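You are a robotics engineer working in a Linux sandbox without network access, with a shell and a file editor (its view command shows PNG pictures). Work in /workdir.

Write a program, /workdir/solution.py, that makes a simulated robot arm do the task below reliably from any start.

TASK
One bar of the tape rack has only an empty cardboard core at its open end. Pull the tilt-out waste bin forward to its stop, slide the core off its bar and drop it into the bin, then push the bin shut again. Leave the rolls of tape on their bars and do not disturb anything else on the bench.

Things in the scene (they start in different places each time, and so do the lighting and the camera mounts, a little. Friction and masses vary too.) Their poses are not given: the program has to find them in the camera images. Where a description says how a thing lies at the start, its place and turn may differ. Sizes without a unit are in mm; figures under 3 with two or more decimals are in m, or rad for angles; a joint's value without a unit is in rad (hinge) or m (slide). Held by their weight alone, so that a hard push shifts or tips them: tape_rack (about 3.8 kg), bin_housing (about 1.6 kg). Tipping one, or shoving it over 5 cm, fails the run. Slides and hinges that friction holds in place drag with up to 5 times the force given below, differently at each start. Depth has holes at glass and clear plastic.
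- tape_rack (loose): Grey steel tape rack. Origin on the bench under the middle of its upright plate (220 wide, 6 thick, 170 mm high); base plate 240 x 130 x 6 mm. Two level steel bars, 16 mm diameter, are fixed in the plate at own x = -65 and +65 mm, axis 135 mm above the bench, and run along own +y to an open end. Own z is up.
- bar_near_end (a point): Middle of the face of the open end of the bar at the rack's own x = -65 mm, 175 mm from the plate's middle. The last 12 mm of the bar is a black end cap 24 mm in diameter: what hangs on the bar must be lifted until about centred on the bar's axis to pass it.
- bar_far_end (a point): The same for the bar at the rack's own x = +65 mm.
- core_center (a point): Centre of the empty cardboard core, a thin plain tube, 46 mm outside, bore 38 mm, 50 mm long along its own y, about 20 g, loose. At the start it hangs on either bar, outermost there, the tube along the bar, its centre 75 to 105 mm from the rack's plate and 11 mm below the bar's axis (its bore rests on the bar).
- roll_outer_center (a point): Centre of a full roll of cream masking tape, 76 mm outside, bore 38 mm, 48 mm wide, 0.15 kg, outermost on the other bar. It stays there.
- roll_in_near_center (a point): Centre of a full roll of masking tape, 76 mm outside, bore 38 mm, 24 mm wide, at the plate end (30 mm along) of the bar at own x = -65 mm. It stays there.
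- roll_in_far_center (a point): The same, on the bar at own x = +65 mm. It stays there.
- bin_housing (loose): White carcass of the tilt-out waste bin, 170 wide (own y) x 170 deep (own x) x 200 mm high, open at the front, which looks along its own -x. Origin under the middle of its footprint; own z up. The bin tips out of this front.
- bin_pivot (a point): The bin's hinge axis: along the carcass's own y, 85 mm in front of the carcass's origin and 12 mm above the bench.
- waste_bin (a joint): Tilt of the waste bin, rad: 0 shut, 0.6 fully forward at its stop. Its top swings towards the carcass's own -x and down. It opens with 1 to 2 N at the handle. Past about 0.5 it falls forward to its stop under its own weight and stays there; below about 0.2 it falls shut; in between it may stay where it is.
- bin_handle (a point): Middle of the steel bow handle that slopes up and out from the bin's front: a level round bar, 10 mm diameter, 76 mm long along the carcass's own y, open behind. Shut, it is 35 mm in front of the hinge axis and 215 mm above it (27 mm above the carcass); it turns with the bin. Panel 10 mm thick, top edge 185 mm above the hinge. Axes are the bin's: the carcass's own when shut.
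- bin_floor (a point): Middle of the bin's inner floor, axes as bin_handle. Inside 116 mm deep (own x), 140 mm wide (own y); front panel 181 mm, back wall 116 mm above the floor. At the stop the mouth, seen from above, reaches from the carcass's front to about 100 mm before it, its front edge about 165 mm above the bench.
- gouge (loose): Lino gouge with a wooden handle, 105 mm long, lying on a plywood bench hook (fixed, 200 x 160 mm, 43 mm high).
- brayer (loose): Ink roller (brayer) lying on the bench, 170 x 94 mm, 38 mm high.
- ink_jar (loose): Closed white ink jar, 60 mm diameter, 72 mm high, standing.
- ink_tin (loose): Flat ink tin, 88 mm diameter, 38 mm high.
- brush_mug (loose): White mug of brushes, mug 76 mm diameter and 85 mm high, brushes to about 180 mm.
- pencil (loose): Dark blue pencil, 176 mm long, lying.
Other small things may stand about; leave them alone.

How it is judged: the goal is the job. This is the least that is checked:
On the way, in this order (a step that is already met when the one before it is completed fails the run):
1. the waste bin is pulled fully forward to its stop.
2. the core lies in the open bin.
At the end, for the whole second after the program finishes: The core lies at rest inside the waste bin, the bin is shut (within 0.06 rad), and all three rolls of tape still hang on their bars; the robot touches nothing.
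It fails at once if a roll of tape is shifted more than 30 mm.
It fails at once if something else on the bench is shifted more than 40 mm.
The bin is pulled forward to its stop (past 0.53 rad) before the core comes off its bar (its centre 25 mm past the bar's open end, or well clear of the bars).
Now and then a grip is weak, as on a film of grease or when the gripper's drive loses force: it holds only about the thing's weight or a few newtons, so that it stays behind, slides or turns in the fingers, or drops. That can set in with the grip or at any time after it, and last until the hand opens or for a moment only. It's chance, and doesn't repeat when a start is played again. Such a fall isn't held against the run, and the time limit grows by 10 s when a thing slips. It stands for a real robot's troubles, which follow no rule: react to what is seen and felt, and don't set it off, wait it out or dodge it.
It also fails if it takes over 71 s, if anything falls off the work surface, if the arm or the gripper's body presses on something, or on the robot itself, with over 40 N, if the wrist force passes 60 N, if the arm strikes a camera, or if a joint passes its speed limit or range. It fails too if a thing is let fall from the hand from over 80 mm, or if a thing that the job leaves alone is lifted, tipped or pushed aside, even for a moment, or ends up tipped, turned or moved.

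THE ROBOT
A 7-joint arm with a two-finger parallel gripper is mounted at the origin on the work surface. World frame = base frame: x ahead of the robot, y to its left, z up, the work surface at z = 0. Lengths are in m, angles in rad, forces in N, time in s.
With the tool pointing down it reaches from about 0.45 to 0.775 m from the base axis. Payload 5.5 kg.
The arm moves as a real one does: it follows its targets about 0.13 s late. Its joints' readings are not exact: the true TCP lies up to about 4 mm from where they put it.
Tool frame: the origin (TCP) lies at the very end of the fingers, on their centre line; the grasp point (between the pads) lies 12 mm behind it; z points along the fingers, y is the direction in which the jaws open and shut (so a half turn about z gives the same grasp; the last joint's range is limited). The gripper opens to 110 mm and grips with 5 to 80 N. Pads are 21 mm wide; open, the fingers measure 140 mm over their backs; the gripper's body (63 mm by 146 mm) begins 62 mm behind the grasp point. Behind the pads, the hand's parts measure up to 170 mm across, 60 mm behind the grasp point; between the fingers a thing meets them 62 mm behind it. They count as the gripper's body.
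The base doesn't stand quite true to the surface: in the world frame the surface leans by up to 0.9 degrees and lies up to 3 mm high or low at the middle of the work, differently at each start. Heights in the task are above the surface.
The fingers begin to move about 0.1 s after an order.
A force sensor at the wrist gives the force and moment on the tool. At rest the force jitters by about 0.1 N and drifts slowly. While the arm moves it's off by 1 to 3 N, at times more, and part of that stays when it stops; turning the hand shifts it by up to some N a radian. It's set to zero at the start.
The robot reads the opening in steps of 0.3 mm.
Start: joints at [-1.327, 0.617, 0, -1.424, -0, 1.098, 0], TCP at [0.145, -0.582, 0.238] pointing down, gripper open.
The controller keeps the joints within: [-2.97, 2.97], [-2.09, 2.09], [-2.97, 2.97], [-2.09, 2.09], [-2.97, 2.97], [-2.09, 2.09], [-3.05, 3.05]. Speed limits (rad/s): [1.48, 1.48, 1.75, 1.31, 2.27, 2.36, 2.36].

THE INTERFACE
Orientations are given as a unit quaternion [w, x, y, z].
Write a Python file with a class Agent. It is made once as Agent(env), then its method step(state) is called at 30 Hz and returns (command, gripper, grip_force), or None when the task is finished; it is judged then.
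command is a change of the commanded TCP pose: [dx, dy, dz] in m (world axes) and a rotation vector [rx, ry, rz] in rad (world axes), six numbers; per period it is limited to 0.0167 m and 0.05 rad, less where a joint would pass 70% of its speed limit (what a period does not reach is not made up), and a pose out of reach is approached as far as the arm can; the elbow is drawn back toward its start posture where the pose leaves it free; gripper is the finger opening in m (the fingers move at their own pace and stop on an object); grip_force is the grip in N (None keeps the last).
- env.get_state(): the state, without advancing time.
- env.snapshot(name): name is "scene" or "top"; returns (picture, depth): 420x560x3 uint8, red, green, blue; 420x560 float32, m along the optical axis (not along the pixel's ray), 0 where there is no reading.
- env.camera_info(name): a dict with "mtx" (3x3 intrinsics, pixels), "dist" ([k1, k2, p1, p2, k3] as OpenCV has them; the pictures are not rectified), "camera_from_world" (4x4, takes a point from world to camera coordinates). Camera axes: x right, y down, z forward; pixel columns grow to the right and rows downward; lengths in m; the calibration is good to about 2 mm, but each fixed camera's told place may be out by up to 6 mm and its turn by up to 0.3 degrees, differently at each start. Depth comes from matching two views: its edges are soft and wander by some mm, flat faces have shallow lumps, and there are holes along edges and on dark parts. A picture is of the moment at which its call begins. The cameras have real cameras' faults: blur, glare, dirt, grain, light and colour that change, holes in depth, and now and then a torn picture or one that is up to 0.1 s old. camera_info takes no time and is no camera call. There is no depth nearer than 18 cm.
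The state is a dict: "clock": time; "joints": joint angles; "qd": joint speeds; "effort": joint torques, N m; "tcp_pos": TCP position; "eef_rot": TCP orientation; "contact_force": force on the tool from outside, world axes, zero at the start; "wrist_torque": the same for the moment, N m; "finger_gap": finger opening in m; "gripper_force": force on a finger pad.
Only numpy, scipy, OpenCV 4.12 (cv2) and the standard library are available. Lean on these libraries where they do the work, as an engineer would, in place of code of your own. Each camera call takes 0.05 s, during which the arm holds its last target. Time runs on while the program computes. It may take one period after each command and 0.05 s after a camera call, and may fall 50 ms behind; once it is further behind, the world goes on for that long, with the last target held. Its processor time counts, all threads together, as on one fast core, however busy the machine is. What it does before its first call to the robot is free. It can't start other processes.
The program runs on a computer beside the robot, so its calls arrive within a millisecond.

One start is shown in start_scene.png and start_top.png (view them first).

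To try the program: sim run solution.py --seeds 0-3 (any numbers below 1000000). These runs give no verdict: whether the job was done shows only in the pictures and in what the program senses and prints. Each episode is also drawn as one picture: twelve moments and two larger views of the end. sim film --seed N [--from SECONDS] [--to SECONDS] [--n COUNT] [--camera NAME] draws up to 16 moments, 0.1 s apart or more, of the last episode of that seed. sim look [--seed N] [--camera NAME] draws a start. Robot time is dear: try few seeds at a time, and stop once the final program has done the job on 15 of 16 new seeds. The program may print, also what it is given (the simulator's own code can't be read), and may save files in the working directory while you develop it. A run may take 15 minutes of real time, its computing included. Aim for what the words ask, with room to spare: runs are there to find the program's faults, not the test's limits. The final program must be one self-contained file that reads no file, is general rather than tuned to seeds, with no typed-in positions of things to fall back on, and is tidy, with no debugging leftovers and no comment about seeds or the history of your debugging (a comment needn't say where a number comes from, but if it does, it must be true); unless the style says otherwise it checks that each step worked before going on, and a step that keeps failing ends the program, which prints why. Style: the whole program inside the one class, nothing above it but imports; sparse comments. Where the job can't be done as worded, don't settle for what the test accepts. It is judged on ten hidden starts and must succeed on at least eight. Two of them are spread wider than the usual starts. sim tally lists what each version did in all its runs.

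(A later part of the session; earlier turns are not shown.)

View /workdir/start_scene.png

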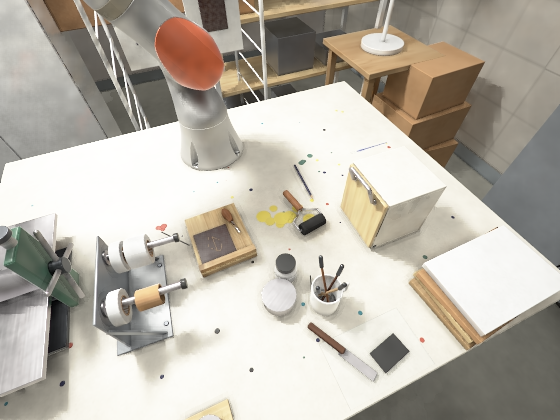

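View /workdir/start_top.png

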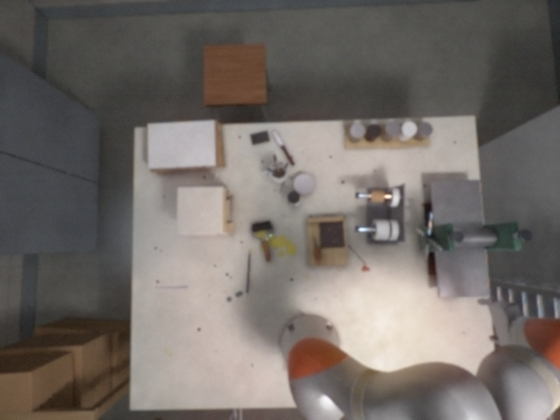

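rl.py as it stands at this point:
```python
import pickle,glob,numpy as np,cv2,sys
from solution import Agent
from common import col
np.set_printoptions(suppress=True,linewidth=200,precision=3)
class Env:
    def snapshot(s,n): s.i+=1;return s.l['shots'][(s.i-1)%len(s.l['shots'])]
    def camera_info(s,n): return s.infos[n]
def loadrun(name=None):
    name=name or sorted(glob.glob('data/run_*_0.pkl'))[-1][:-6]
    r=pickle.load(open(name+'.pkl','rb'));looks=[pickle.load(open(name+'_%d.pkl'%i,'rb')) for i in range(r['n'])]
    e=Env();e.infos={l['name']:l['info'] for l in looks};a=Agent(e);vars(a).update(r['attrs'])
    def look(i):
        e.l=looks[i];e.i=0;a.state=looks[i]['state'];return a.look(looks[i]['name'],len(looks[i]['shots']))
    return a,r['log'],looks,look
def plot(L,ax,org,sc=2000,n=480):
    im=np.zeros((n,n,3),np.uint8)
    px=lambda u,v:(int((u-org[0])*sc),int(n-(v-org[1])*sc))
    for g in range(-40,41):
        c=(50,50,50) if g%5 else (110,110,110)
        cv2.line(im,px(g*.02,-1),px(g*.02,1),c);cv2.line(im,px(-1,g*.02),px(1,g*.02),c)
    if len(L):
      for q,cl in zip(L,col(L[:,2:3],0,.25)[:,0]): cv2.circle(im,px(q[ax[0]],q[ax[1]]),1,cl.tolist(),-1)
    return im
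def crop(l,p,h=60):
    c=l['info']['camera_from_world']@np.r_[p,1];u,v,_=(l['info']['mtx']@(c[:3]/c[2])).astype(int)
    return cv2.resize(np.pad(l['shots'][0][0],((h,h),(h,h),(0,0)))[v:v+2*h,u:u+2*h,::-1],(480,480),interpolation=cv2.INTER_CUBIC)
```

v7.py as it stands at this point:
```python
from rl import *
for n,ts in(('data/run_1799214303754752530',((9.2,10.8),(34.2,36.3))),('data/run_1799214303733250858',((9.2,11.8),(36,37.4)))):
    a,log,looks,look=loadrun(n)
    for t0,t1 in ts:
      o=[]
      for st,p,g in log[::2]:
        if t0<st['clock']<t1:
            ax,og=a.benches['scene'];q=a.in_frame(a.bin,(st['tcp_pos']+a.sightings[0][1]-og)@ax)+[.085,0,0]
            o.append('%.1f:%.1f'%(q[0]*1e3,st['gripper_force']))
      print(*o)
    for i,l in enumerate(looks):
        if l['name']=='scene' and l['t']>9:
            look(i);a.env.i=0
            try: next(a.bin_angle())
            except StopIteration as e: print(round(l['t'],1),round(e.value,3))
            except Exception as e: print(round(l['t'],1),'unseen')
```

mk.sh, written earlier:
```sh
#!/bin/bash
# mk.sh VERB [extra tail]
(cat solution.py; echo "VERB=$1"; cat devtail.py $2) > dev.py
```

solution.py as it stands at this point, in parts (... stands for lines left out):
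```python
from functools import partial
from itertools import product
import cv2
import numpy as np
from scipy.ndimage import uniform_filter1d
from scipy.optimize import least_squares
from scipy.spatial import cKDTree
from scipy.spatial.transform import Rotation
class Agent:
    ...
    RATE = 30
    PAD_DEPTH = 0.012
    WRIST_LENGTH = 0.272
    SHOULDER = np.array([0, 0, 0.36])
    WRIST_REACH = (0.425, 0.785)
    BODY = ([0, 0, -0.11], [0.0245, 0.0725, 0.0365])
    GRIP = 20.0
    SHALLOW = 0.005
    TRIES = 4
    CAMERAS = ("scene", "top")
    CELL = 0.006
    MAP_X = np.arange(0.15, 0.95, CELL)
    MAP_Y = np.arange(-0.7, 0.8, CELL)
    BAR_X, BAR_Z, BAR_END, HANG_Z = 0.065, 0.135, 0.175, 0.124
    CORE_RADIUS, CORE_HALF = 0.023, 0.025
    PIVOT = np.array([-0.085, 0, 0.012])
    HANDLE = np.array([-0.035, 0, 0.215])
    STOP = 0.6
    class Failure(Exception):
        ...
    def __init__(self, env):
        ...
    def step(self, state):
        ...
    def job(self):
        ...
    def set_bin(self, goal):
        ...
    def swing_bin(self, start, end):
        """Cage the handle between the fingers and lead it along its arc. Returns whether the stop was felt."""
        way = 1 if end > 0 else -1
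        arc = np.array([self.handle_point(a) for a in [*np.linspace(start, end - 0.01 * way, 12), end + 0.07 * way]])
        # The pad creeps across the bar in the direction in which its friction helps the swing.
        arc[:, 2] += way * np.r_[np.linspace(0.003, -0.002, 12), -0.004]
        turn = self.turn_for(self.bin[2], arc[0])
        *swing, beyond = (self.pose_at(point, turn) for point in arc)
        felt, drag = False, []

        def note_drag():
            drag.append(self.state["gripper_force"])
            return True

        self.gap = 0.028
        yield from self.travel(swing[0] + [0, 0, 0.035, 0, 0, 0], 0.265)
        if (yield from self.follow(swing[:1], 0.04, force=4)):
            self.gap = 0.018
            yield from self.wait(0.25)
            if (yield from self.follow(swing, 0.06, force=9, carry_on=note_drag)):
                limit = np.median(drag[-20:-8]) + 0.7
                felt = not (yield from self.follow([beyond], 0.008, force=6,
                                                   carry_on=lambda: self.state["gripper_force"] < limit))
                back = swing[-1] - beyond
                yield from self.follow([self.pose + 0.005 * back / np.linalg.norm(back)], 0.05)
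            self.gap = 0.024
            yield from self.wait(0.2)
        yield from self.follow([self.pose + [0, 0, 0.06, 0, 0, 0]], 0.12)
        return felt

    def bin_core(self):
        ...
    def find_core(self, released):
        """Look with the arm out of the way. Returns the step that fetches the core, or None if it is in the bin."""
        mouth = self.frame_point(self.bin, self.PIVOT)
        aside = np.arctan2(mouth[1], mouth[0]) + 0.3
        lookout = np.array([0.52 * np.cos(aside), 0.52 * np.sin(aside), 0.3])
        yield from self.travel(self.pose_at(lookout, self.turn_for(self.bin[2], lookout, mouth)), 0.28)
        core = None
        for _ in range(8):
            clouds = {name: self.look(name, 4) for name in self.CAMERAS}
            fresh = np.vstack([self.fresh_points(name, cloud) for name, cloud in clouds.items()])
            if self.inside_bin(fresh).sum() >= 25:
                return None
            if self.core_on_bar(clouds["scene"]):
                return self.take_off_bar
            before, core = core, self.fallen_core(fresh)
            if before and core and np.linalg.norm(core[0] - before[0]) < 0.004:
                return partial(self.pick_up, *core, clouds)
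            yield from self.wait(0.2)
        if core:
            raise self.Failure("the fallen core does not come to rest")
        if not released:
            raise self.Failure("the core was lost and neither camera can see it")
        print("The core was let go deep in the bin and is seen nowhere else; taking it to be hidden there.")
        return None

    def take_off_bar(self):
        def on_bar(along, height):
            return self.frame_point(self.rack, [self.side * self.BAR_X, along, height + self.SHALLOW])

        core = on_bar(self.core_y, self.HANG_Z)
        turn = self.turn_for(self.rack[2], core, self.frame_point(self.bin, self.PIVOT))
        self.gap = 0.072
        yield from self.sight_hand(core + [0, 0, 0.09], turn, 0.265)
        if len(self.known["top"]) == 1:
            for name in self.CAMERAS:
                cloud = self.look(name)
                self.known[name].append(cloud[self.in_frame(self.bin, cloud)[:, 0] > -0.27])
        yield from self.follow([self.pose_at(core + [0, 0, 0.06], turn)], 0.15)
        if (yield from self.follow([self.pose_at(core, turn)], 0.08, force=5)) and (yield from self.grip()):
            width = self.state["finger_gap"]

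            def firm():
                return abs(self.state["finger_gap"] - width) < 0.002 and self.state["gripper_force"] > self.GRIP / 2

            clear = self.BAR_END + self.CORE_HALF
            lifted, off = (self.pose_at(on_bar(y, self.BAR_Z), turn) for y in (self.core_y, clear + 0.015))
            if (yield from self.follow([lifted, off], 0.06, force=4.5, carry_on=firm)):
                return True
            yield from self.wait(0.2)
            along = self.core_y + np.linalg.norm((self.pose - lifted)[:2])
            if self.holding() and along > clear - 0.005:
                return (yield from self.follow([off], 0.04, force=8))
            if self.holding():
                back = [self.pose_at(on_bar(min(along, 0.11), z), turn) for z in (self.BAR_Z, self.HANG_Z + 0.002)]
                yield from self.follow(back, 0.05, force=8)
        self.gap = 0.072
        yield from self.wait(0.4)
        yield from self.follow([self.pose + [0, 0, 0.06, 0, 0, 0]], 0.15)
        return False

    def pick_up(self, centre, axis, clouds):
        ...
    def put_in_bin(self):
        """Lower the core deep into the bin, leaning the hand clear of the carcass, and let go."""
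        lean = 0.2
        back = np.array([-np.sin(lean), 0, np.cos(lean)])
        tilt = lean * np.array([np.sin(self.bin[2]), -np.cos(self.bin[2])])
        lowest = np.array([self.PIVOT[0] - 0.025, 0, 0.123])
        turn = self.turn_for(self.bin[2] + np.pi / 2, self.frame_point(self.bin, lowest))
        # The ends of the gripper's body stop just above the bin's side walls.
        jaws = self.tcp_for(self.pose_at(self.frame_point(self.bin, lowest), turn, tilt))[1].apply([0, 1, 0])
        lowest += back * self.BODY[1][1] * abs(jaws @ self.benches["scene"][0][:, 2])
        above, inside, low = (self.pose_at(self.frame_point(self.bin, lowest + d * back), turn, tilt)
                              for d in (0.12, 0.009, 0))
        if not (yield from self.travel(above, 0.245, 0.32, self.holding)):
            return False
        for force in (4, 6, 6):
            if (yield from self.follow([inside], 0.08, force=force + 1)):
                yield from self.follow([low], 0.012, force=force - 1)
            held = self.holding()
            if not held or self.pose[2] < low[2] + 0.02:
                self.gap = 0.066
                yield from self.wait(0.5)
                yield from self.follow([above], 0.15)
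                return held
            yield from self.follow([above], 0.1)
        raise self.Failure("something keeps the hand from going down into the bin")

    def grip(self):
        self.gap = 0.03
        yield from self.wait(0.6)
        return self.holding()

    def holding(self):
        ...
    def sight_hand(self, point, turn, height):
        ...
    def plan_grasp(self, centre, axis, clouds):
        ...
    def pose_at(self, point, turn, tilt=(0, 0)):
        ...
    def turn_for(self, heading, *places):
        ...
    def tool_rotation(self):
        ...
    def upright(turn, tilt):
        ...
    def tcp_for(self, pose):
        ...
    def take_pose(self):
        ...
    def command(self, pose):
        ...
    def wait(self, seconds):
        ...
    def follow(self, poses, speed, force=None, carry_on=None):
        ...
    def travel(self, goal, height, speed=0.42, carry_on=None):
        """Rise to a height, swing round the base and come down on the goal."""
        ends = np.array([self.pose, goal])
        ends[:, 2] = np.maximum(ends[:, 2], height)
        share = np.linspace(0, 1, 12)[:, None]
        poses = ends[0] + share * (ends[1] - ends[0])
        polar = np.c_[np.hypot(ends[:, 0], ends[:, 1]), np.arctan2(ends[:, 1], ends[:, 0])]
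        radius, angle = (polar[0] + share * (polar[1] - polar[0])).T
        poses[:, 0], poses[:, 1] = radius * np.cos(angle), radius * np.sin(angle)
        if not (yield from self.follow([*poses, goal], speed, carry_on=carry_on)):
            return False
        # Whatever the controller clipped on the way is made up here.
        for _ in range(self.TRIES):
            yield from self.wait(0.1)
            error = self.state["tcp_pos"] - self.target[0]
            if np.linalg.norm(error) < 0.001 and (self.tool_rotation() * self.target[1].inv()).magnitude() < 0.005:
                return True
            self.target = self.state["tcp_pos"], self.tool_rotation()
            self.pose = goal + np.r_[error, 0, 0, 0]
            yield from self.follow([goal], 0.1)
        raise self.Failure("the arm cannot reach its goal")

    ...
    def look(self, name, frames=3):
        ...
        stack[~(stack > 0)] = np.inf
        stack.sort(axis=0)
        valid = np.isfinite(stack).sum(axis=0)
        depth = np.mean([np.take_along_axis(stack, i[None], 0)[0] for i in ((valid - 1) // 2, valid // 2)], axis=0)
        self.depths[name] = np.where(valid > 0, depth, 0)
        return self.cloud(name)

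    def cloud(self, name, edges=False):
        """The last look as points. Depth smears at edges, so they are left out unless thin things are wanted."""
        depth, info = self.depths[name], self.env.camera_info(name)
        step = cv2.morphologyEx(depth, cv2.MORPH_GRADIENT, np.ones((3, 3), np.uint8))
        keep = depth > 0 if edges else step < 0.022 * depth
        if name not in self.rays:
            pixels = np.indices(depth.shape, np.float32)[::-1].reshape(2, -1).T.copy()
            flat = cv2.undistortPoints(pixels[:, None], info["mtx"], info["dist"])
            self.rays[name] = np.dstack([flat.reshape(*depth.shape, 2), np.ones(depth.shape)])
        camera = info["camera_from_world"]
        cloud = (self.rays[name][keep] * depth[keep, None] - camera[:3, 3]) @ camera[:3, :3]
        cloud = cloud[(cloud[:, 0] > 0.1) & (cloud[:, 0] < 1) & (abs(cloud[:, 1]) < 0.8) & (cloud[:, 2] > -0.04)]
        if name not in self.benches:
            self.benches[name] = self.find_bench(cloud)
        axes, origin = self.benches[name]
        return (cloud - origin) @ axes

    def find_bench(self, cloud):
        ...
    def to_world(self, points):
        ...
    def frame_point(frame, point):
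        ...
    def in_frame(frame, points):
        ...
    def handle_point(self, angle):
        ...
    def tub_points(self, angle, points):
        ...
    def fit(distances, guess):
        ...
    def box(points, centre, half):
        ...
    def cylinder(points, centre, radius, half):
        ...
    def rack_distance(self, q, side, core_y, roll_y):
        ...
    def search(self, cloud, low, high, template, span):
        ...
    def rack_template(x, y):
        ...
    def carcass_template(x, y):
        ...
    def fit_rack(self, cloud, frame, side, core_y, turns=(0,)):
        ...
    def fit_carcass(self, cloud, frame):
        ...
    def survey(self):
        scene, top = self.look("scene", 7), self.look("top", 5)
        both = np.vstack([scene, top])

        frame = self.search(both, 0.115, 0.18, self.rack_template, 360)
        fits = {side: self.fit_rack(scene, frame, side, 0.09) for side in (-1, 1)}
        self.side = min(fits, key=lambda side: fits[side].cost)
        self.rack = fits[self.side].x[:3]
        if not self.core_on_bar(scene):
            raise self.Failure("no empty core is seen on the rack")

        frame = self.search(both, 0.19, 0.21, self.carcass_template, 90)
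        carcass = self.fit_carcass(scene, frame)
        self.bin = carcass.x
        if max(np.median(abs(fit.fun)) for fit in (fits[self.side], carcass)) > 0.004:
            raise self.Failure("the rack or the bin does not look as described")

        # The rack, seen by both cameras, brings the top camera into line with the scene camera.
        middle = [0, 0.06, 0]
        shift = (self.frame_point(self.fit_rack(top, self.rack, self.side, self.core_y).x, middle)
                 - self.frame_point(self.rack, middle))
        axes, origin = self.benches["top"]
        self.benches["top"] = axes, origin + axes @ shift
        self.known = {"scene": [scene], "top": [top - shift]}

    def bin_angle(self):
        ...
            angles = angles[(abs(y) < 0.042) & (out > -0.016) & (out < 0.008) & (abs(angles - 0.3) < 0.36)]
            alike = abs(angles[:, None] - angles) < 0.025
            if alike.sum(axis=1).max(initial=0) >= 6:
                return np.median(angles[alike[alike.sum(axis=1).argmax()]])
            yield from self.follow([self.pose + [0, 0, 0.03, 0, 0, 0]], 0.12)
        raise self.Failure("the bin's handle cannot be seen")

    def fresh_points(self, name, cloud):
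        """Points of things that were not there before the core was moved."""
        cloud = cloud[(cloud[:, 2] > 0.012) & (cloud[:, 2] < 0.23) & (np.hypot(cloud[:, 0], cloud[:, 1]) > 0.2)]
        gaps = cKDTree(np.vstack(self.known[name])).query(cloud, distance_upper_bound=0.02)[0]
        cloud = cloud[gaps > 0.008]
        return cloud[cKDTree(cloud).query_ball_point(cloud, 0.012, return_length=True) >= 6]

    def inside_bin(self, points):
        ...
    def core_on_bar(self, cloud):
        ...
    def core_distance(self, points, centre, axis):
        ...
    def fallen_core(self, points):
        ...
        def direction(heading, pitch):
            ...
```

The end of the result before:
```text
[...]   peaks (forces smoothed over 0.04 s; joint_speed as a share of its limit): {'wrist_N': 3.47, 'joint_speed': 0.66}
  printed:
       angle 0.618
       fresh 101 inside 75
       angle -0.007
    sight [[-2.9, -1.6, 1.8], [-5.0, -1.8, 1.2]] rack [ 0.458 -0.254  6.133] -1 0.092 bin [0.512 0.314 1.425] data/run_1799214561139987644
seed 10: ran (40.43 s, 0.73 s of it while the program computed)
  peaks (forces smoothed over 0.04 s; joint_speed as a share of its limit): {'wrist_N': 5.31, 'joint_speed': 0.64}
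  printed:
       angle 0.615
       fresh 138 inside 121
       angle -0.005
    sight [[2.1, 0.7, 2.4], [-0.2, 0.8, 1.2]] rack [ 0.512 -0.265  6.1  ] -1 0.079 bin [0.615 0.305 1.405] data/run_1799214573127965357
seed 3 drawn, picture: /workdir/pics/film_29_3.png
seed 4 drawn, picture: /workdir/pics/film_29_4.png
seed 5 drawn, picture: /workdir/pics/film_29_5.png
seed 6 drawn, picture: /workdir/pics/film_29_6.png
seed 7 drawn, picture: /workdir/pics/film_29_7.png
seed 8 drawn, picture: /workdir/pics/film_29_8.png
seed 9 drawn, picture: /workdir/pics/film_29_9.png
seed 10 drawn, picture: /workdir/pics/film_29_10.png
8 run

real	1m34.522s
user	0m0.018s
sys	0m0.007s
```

```bash
cd /workdir; cat > chk.py <<'E'
from rl import *
from scipy.spatial import cKDTree
for n in sorted(glob.glob('data/run_*_0.pkl')):
    a,log,looks,look=loadrun(n[:-6])
    c0=look(0);b0=a.fit_carcass(c0,a.bin).x;r0=a.fit_rack(c0,a.rack,a.side,a.core_y).x
    sc=[i for i,l in enumerate(looks) if l['name']=='scene']
    c1=look(sc[-1])
    try: b1=a.fit_carcass(c1,a.bin).x
    except Exception: b1=b0*np.nan
    r1=a.fit_rack(c1,a.rack,a.side,a.core_y).x
    lo=c1[(c1[:,2]>.008)&(c1[:,2]<.19)&(np.hypot(c1[:,0],c1[:,1])>.2)&(abs(c1[:,1])<.6)];d=cKDTree(c0).query(lo)[0];f=lo[d>.008];f=f[cKDTree(f).query_ball_point(f,.012,return_length=True)>=6] if len(f) else f
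    print(n[-13:-6],'T %.0f'%log[-1][0]['clock'],'bin moved',((b1-b0)*[1e3,1e3,57.3]).round(1),'rack',((r1-r0)[[0,1,2,4]]*[1e3,1e3,57.3,1e3]).round(1),'changed pts',len(f),np.median(f,0).round(2) if len(f) else '')
E
python3 chk.py
cat > v7.py <<'E'
from rl import *
a,log,looks,look=loadrun(sys.argv[1]);f0=None
for t0,t1 in((7.4,10.4),(34.1,36.8)):
  f0=None
  for st,p,g in log[::3]:
    if t0<st['clock']<t1:
        if f0 is None:f0=st['contact_force']
        print('%.1f'%st['clock'],a.in_frame([0,0,a.bin[2]],st['contact_force']-f0).round(1),round(st['gripper_force'],1),end=' | ')
  print()
E
python3 v7.py data/run_1799214519877571078
```

```text
0082847 T 40 bin moved [0.1 0.4 0.1] rack [ 0.1 -0.1  0.1  0.4] changed pts 29 [ 0.46 -0.25  0.02]
0659078 T 40 bin moved [0.  0.9 0.2] rack [-0.1 -0.  -0.   0.5] changed pts 23 [ 0.46 -0.28  0.03]
8177209 T 50 bin moved [-0.1  0.4 -0.1] rack [-0.3 -0.3 -0.2 -1. ] changed pts 41 [ 0.57 -0.19  0.01]
7571078 T 40 bin moved [-0.1  1.2  0.1] rack [ 0.2 -0.2 -0.   0.3] changed pts 0 
7821967 T 41 bin moved [0.4 0.8 0.1] rack [ 0.1  0.  -0.  -0. ] changed pts 41 [ 0.47 -0.19  0.02]
8447518 T 40 bin moved [ 0.7  1.3 -0.1] rack [-0.  -0.  -0.   4.8] changed pts 3 [ 0.37 -0.33  0.05]
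9987644 T 39 bin moved [0.1 0.3 0.1] rack [-0.1  0.2 -0.1  0.2] changed pts 20 [ 0.36 -0.18  0.03]
7965357 T 39 bin moved [0.  0.2 0.1] rack [ 0.3  0.1 -0.   0.3] changed pts 19 [ 0.42 -0.18  0.03]
7.5 [0. 0. 0.] 0.0 | 7.6 [0.1 0.1 0.1] 0.0 | 7.7 [ 0.3  0.2 -0. ] 0.0 | 7.8 [ 0.2  0.1 -0. ] 0.0 | 7.9 [ 0.4 -0.  -0. ] 0.0 | 8.0 [ 1.5 -0.6  0.2] 0.0 | 8.1 [ 1.9 -0.6  1.8] 0.7 | 8.2 [1.2 0.3 1.8] 0.7 | 8.3 [ 2.3 -0.3  0.8] 0.6 | 8.4 [ 1.3 -0.8  1.3] 0.6 | 8.5 [ 1.8 -0.8  1.5] 0.6 | 8.6 [ 2.6 -1.   0.6] 0.6 | 8.7 [ 1.7 -1.1  0.9] 0.5 | 8.8 [ 1.5 -1.1  1.4] 0.5 | 8.9 [ 0.9 -0.8  1.4] 0.5 | 9.0 [ 1.1 -0.2  1.3] 0.4 | 9.1 [0.8 0.  1.2] 0.4 | 9.2 [1.2 0.2 2.3] 0.4 | 9.3 [1.  0.  1.5] 0.4 | 9.4 [1.4 0.1 1.2] 0.3 | 9.5 [1.  0.2 0.1] 0.3 | 9.6 [ 0.5 -0.1  1. ] 0.3 | 9.7 [ 0.3 -0.4  1.3] 0.3 | 9.8 [-0.4 -0.8  1.6] 0.2 | 9.9 [0.9 0.1 1.1] 0.2 | 10.0 [0.7 0.4 0.4] 0.2 | 10.1 [-0.1 -0.1  0.9] 0.2 | 10.2 [ 0.2 -0.1  0.1] 0.1 | 10.3 [ 0.3 -0.  -0. ] 0.1 | 10.4 [ 0.5 -0.1  0.2] 0.2 | 
34.2 [0. 0. 0.] 0.0 | 34.3 [ 0.   0.  -0.3] 0.0 | 34.4 [-0.6  0.9 -0.9] 0.0 | 34.5 [-0.8  0.6 -0.5] 0.0 | 34.6 [-1.7  0.1 -1. ] 0.9 | 34.7 [-3.6  0.8  0.4] 1.7 | 34.8 [-5.8  0.6  3. ] 2.3 | 34.9 [-5.   0.6  3.7] 2.3 | 35.0 [-3.7  0.7  3.5] 2.4 | 35.1 [-5.1  0.8  3.5] 2.4 | 35.2 [-5.   0.1  4.4] 2.5 | 35.3 [-6.   0.6  5.2] 2.6 | 35.4 [-1.9  1.1  2.1] 1.2 | 35.5 [-1.9 -0.8  1.2] 1.0 | 35.6 [-2.4  1.5  1.8] 0.9 | 35.7 [-1.6  1.   0.9] 0.7 | 35.8 [-1.5  1.   0.4] 0.6 | 35.9 [-0.9  0.6 -0. ] 0.5 | 36.0 [-1.6  0.2  1.1] 0.4 | 36.1 [ 0.1 -0.4 -0.7] 0.4 | 36.2 [-0.1  0.5  0.3] 0.3 | 36.3 [-0.5  0.7 -0.1] 0.2 | 36.4 [-1.4  0.3 -0.1] 0.2 | 36.5 [-0.2  0.1 -0.3] 0.1 | 36.6 [0.2 0.8 0. ] 0.0 | 36.7 [-0.2  0.4 -0.4] 0.0 | 36.8 [-0.4  0.4 -0.4] 0.0 |
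```

```bash
cd /workdir; python3 - <<'E'
s=open('solution.py').read()
def rep(a,b):
    global s
    assert s.count(a)==1,(a,s.count(a)); s=s.replace(a,b)
rep('''        arc[:, 2] += way * np.r_[np.linspace(0.003, -0.002, 12), -0.004]
''','''        share = np.linspace(0, 1, 12)
        arc[:, 2] += np.r_[0.003 - 0.005 * share, -0.004] if end > 0 else np.r_[0.01 * share ** 0.6 - 0.005, 0.006]
''')
rep('''        self.gap = 0.03
        yield from self.wait(0.6)
        return self.holding()
''','''        """Close on the core, and take hold anew if the pads report too little force."""
        wide = self.gap
        for _ in range(2):
            self.gap = 0.03
            yield from self.wait(0.6)
            if not self.holding():
                return False
            if self.state["gripper_force"] > self.GRIP / 2:
                return True
            self.gap = wide
            yield from self.wait(0.4)
        return False
''')
rep("force=force + 1)","force=force + 1, carry_on=self.holding)")
rep("low[2] + 0.02:","low[2] + 0.025:")
rep('''        if len(self.known["top"]) == 1:
            for name in self.CAMERAS:
                cloud = self.look(name)
                self.known[name].append(cloud[self.in_frame(self.bin, cloud)[:, 0] > -0.27])
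''','''        if len(self.known["top"]) == 1:
            self.learn_open_bin()
''')
rep('''    def fresh_points(self, name, cloud):
        """Points of things that were not there before the core was moved."""
''','''    def learn_open_bin(self):
        for name in self.CAMERAS:
            cloud = self.look(name)
            self.known[name].append(cloud[self.in_frame(self.bin, cloud)[:, 0] > -0.27])
            self.backdrop[name] = np.maximum(self.backdrop[name], self.depths[name])

    def fresh_points(self, name):
        """Points of the last look on things that were not there before the core was moved."""
        backdrop = self.backdrop[name]
        cloud = self.cloud(name, among=(self.depths[name] < backdrop) | (backdrop == 0))
''')
rep("self.fresh_points(name, cloud) for name, cloud in clouds.items()","self.fresh_points(name) for name in self.CAMERAS")
rep("def cloud(self, name, edges=False):","def cloud(self, name, edges=False, among=True):")
rep("keep = depth > 0 if edges else step < 0.022 * depth","keep = among & (depth > 0 if edges else step < 0.022 * depth)")
rep('''"top": [top - shift]}
''','''"top": [top - shift]}
        self.backdrop = dict(self.depths)
''')
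open('solution.py','w').write(s)
E
sed -i "s/'known')/'known','backdrop')/" devtail.py
cat > inject.py <<'E'

_Dev=Agent
class Agent(_Dev):
    def grip(s):
        r=yield from super().grip()
        if not hasattr(s,'_t0'): s._t0=s.state['clock']+DELAYS[int(s.rack[0]*1e3)%len(DELAYS)];print('inject at',s._t0,'grip at',s.state['clock'])
        return r
    def step(s,st):
        t0=getattr(s,'_t0',1e9);r=super().step(st)
        if r is not None and t0<st['clock']<t0+.15: return r[0],.056,r[2]
        return r
E
rm data/run_*; for p in "5 1.2" "3 2.7" "9 3.3" "11 4.1"; do set -- $p; ./mk.sh "0;DELAYS=[$2]" inject.py; cp dev.py dev_$1.py; sim run dev_$1.py --seeds $1-$1; done; rm dev_*.py; python3 chk.py
```

```text
seed 5: ran (54.69 s, 0.76 s of it while the program computed)
  peaks (forces smoothed over 0.04 s; joint_speed as a share of its limit): {'wrist_N': 26.4, 'joint_speed': 0.64}
  printed:
       angle 0.615
    inject at 19.7667 grip at 18.5667
     18.6- 19.9 v0.06 ok=False Fmax 1.9 end [ 0.5  0.2 -0.5] gap 48.9 gf 0.0 err 7.3
     20.1- 22.0 v0.05 ok=False Fmax 35.5 end [-0.1 -0.2 -0.5] gap 44.5 gf 20.0 err 0.1
       fresh 4 inside 0
       fresh 78 inside 78
       angle -0.005
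    sight [[2.5, -4.7, 1.9], [2.3, -3.8, 3.2], [2.0, -3.7, 3.5]] rack [ 0.486 -0.349  6.185] 1 0.104 bin [0.538 0.468 1.513] data/run_1799214673905014057
seed 5 drawn, picture: /workdir/pics/film_30_5.png
1 run
seed 3: ran (55.59 s, 1.36 s of it while the program computed)
  peaks (forces smoothed over 0.04 s; joint_speed as a share of its limit): {'wrist_N': 3.11, 'joint_speed': 0.7}
  printed:
       angle 0.616
    inject at 21.425 grip at 18.725
     21.4- 21.8 v0.32 ok=False Fmax 2.1 end [ 1.   0.7 -1.7] gap 35.9 gf 0.0 err 31.3
       fresh 207 inside 0
       fallen [[0.495, -0.218, 0.025], [0.778, 0.627, 0.031]]
       fresh 218 inside 0
       fallen [[0.495, -0.215, 0.023], [0.855, 0.519, -0.012]]
       plan [ 0.493 -0.215  0.026  1.854 -0.    -0.5    0.068] 0.24 s
       fresh 144 inside 138
       angle 0.001
    sight [[1.0, -2.1, -1.0], [-1.1, -1.1, 1.0]] rack [ 0.567 -0.338  0.047] -1 0.088 bin [0.537 0.457 1.642] data/run_1799214713594229138
seed 3 drawn, picture: /workdir/pics/film_31_3.png
1 run
seed 9: ran (52.36 s, 1.46 s of it while the program computed)
  peaks (forces smoothed over 0.04 s; joint_speed as a share of its limit): {'wrist_N': 7.9, 'joint_speed': 0.65}
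  printed:
       angle 0.620
    inject at 21.7333 grip at 18.4333
     21.0- 22.1 v0.32 ok=False Fmax 4.0 end [ 0.4 -0.7  1.4] gap 35.9 gf 0.0 err 38.5
       fresh 261 inside 0
       fallen [[0.494, -0.016, 0.05], [0.01, 0.036, -0.999]]
       fresh 245 inside 0
       fallen [[0.494, -0.017, 0.049], [-0.005, 0.045, -0.999]]
       plan [ 0.494 -0.017  0.053  0.886  0.     0.     0.068] 0.44 s
     29.5- 31.2 v0.04 ok=False Fmax 9.1 end [-1.   0.3  4.6] gap 68.1 gf 2.2 err 0.1
       fresh 102 inside 101
       angle -0.007
    sight [[-2.7, -1.7, 1.7], [-5.5, -1.3, 1.5]] rack [ 0.458 -0.254  6.133] -1 0.092 bin [0.512 0.314 1.424] data/run_1799214762545902082
seed 9 drawn, picture: /workdir/pics/film_32_9.png
1 run
seed 11: ran (37.93 s, 0.6 s of it while the program computed)
  peaks (forces smoothed over 0.04 s; joint_speed as a share of its limit): {'wrist_N': 3.12, 'joint_speed': 0.62}
  printed:
       angle 0.616
    inject at 22.9917 grip at 18.8917
     21.3- 23.4 v0.32 ok=False Fmax 4.5 end [-0.3  2.2  0.2] gap 35.9 gf 0.0 err 15.7
       fresh 142 inside 142
       angle 0.002
    sight [[0.8, -9.1, 1.3], [0.5, -6.4, 2.6]] rack [ 0.459 -0.287  6.055] -1 0.102 bin [0.501 0.501 1.321] data/run_1799214806534628090
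seed 11 drawn, picture: /workdir/pics/film_33_11.png
1 run
5014057 T 53 bin moved [-0.   0.2 -0.1] rack [ 0.3 -0.1  0.   0.2] changed pts 0 
4229138 T 54 bin moved [-0.   0.2  0.1] rack [0.1 0.  0.  0.3] changed pts 34 [ 0.46 -0.28  0.03]
5902082 T 51 bin moved [0.  0.2 0. ] rack [-0.1  0.2 -0.1 -0.4] changed pts 18 [ 0.36 -0.18  0.03]
4628090 T 36 bin moved [ 0.1  0.6 -0.3] rack [ 0.  -0.  -0.  -0.8] changed pts 18 [ 0.37 -0.2   0.02]
```

```bash
cd /workdir; sim film --seed 9 --from 29 --to 33 --n 6; cat > v8.py <<'E'
from rl import *
rows=[]
for n,c in(('data/run_1799214762545902082',[.494,-.017,.05]),('data/run_1799214713594229138',[.495,-.215,.023])):
    a,log,looks,look=loadrun(n);ix=[i for i,l in enumerate(looks) if 22<l['t']<28][-2:]
    for i in ix:
        P=look(i)-[c[0],c[1],0];P=P[(abs(P[:,:2]).max(1)<.07)&(P[:,2]<.1)]*[1,1,1]
        rows.append(np.hstack([crop(looks[i],c,35)]+[plot(P*[1,1,2.5] if ax==(0,1) else P,ax,o,4000) for ax,o in(((0,1),(-.06,-.06)),((0,2),(-.06,-.01)),((1,2),(-.06,-.01)))]))
    if c[2]>.04:
      for st,p,g in log:
        if 30.5<st['clock']<32.2: print('%.2f'%st['clock'],st['tcp_pos'],st['contact_force'].round(1),st['wrist_torque'].round(2),round(st['gripper_force'],1),round(st['finger_gap']*1e3,1))
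cv2.imwrite('a.png',np.vstack(rows))
E
python3 v8.py
```

View /workdir/a.png

```text
picture: /workdir/pics/part_1_9.png
30.52 [ 0.499 -0.016  0.053] [-1.   0.1 -0.6] [ 0.    0.01 -0.01] 0.0 68.1
30.55 [ 0.499 -0.016  0.052] [-0.  -0.8 -0.6] [ 0.01  0.01 -0.01] 0.0 68.1
30.58 [ 0.499 -0.016  0.05 ] [-0.1 -0.6 -0.4] [ 0.01 -0.   -0.01] 0.0 68.1
30.62 [ 0.499 -0.016  0.049] [0.8 0.1 0.3] [0.   0.   0.02] 0.0 68.1
30.65 [ 0.499 -0.016  0.048] [ 0.2  0.8 -0.2] [-0.  0. -0.] 0.0 68.1
30.68 [ 0.499 -0.016  0.047] [ 0.   0.1 -0.7] [ 0.01  0.01 -0.02] 0.0 68.1
30.72 [ 0.499 -0.016  0.045] [-0.4  0.1 -0.5] [ 0.02 -0.01 -0.01] 0.0 68.1
30.75 [ 0.499 -0.016  0.044] [ 0.3  0.1 -0.4] [ 0.01  0.   -0.03] 0.0 68.1
30.78 [ 0.499 -0.016  0.043] [-0.1  0.4 -0.2] [ 0. -0.  0.] 0.0 68.1
30.82 [ 0.499 -0.016  0.042] [ 0.7  0.1 -0.2] [0.01 0.01 0.01] 0.0 68.1
30.85 [ 0.499 -0.016  0.042] [-0.2  0.1  2. ] [ 0.07 -0.05  0.  ] 1.2 68.1
30.88 [ 0.499 -0.016  0.041] [-0.8  0.1  5.2] [ 0.15 -0.06  0.03] 2.7 68.1
30.92 [ 0.499 -0.016  0.041] [-1.2  0.1  7.7] [ 0.22 -0.03  0.04] 3.8 68.1
30.95 [ 0.499 -0.016  0.041] [-1.5  0.1  8.7] [ 0.26 -0.02  0.05] 4.4 68.1
30.98 [ 0.499 -0.016  0.041] [-1.5  0.3  7.6] [0.24 0.02 0.05] 4.1 67.9
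31.02 [ 0.499 -0.016  0.041] [-1.8  0.4  6.6] [0.2  0.05 0.05] 3.4 67.9
31.05 [ 0.499 -0.016  0.041] [-1.6  0.6  5.5] [0.16 0.08 0.04] 2.9 67.9
31.08 [ 0.499 -0.016  0.041] [-1.6  0.3  5.4] [0.16 0.06 0.03] 2.6 67.9
31.12 [ 0.499 -0.016  0.041] [-1.5  0.3  4.7] [0.16 0.06 0.02] 2.5 67.9
31.15 [ 0.499 -0.016  0.041] [-1.5  0.1  4.5] [0.15 0.07 0.02] 2.3 68.1
31.18 [ 0.499 -0.016  0.041] [-1.6  0.4  4.4] [0.13 0.06 0.04] 2.3 68.1
31.22 [ 0.499 -0.016  0.041] [-1.5  0.4  4.2] [0.14 0.06 0.03] 2.2 68.1
31.25 [ 0.499 -0.016  0.041] [-1.5  0.3  4.3] [0.13 0.07 0.01] 2.2 68.1
31.28 [ 0.499 -0.016  0.041] [-1.4  0.4  4.2] [0.13 0.05 0.03] 2.2 68.1
31.32 [ 0.499 -0.016  0.041] [-1.4  0.4  4.1] [0.13 0.04 0.04] 2.2 68.1
31.35 [ 0.499 -0.016  0.041] [-1.5  0.4  4.2] [0.12 0.05 0.02] 2.2 68.1
31.38 [ 0.499 -0.016  0.041] [0.7 0.8 0.3] [ 0.05 -0.08 -0.01] 0.0 63.2
31.42 [ 0.499 -0.016  0.041] [-0.9  0.1  0. ] [ 0. -0. -0.] 0.0 53.8
31.45 [ 0.499 -0.016  0.041] [-0.8  0.5  2. ] [ 0.02  0.01 -0.02] 20.0 44.7
31.48 [ 0.499 -0.016  0.041] [-0.6  0.6  1.3] [ 0.04 -0.   -0.02] 20.0 44.7
31.52 [ 0.499 -0.016  0.041] [-0.3  0.6  1.3] [ 0.05 -0.03 -0.  ] 20.0 44.7
31.55 [ 0.499 -0.016  0.041] [-0.4  0.6  1.2] [ 0.03 -0.03 -0.02] 20.0 44.7
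31.58 [ 0.499 -0.016  0.041] [-0.4  0.5  1.1] [ 0.04 -0.03 -0.02] 20.0 44.7
31.62 [ 0.499 -0.016  0.041] [-0.5  0.7  1.3] [ 0.04 -0.03 -0.01] 20.0 44.7
31.65 [ 0.499 -0.016  0.041] [-0.3  0.5  1.3] [ 0.03 -0.03 -0.02] 20.0 44.7
31.68 [ 0.499 -0.016  0.041] [-0.4  0.5  1.3] [ 0.04 -0.04 -0.01] 20.0 44.7
31.72 [ 0.499 -0.016  0.041] [-0.4  0.5  1.2] [ 0.05 -0.03 -0.01] 20.0 44.7
31.75 [ 0.499 -0.016  0.041] [-0.3  0.6  1.3] [ 0.03 -0.03 -0.01] 20.0 44.7
31.78 [ 0.499 -0.016  0.041] [-0.3  0.5  1.2] [ 0.04 -0.05 -0.01] 20.0 44.7
31.82 [ 0.499 -0.016  0.041] [-0.3  0.5  1.2] [ 0.04 -0.04 -0.02] 20.0 44.7
31.85 [ 0.499 -0.016  0.041] [-0.2  0.5  1.3] [ 0.04 -0.03 -0.01] 20.0 44.7
31.88 [ 0.499 -0.016  0.041] [-0.2  0.6  1.1] [ 0.05 -0.04 -0.01] 20.0 44.7
31.92 [ 0.499 -0.016  0.041] [-0.6  0.2 -0.6] [ 0.02  0.01 -0.  ] 20.0 44.7
31.95 [ 0.499 -0.016  0.042] [-0.2  0.3 -0.9] [-0.   -0.   -0.01] 20.0 44.7
31.98 [ 0.499 -0.016  0.042] [ 0.3  0.2 -1.5] [ 0.01  0.01 -0.02] 20.0 44.7
32.02 [ 0.499 -0.016  0.043] [ 0.2  0.  -1.9] [0.01 0.   0.  ] 20.0 44.7
32.05 [ 0.499 -0.016  0.045] [ 0.6  0.5 -1.3] [0.01 0.02 0.01] 20.0 44.7
32.08 [ 0.499 -0.016  0.048] [-0.2 -0.1 -2.7] [0.   0.02 0.01] 20.0 44.7
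32.12 [ 0.499 -0.016  0.05 ] [-0.1  0.7 -2. ] [0.   0.02 0.01] 20.0 44.7
32.15 [ 0.499 -0.016  0.054] [-0.4  1.2 -2.5] [ 0.01 -0.   -0.01] 20.0 44.7
32.18 [ 0.499 -0.016  0.058] [-0.2  1.3 -1.8] [-0.    0.   -0.02] 20.0 44.7
```

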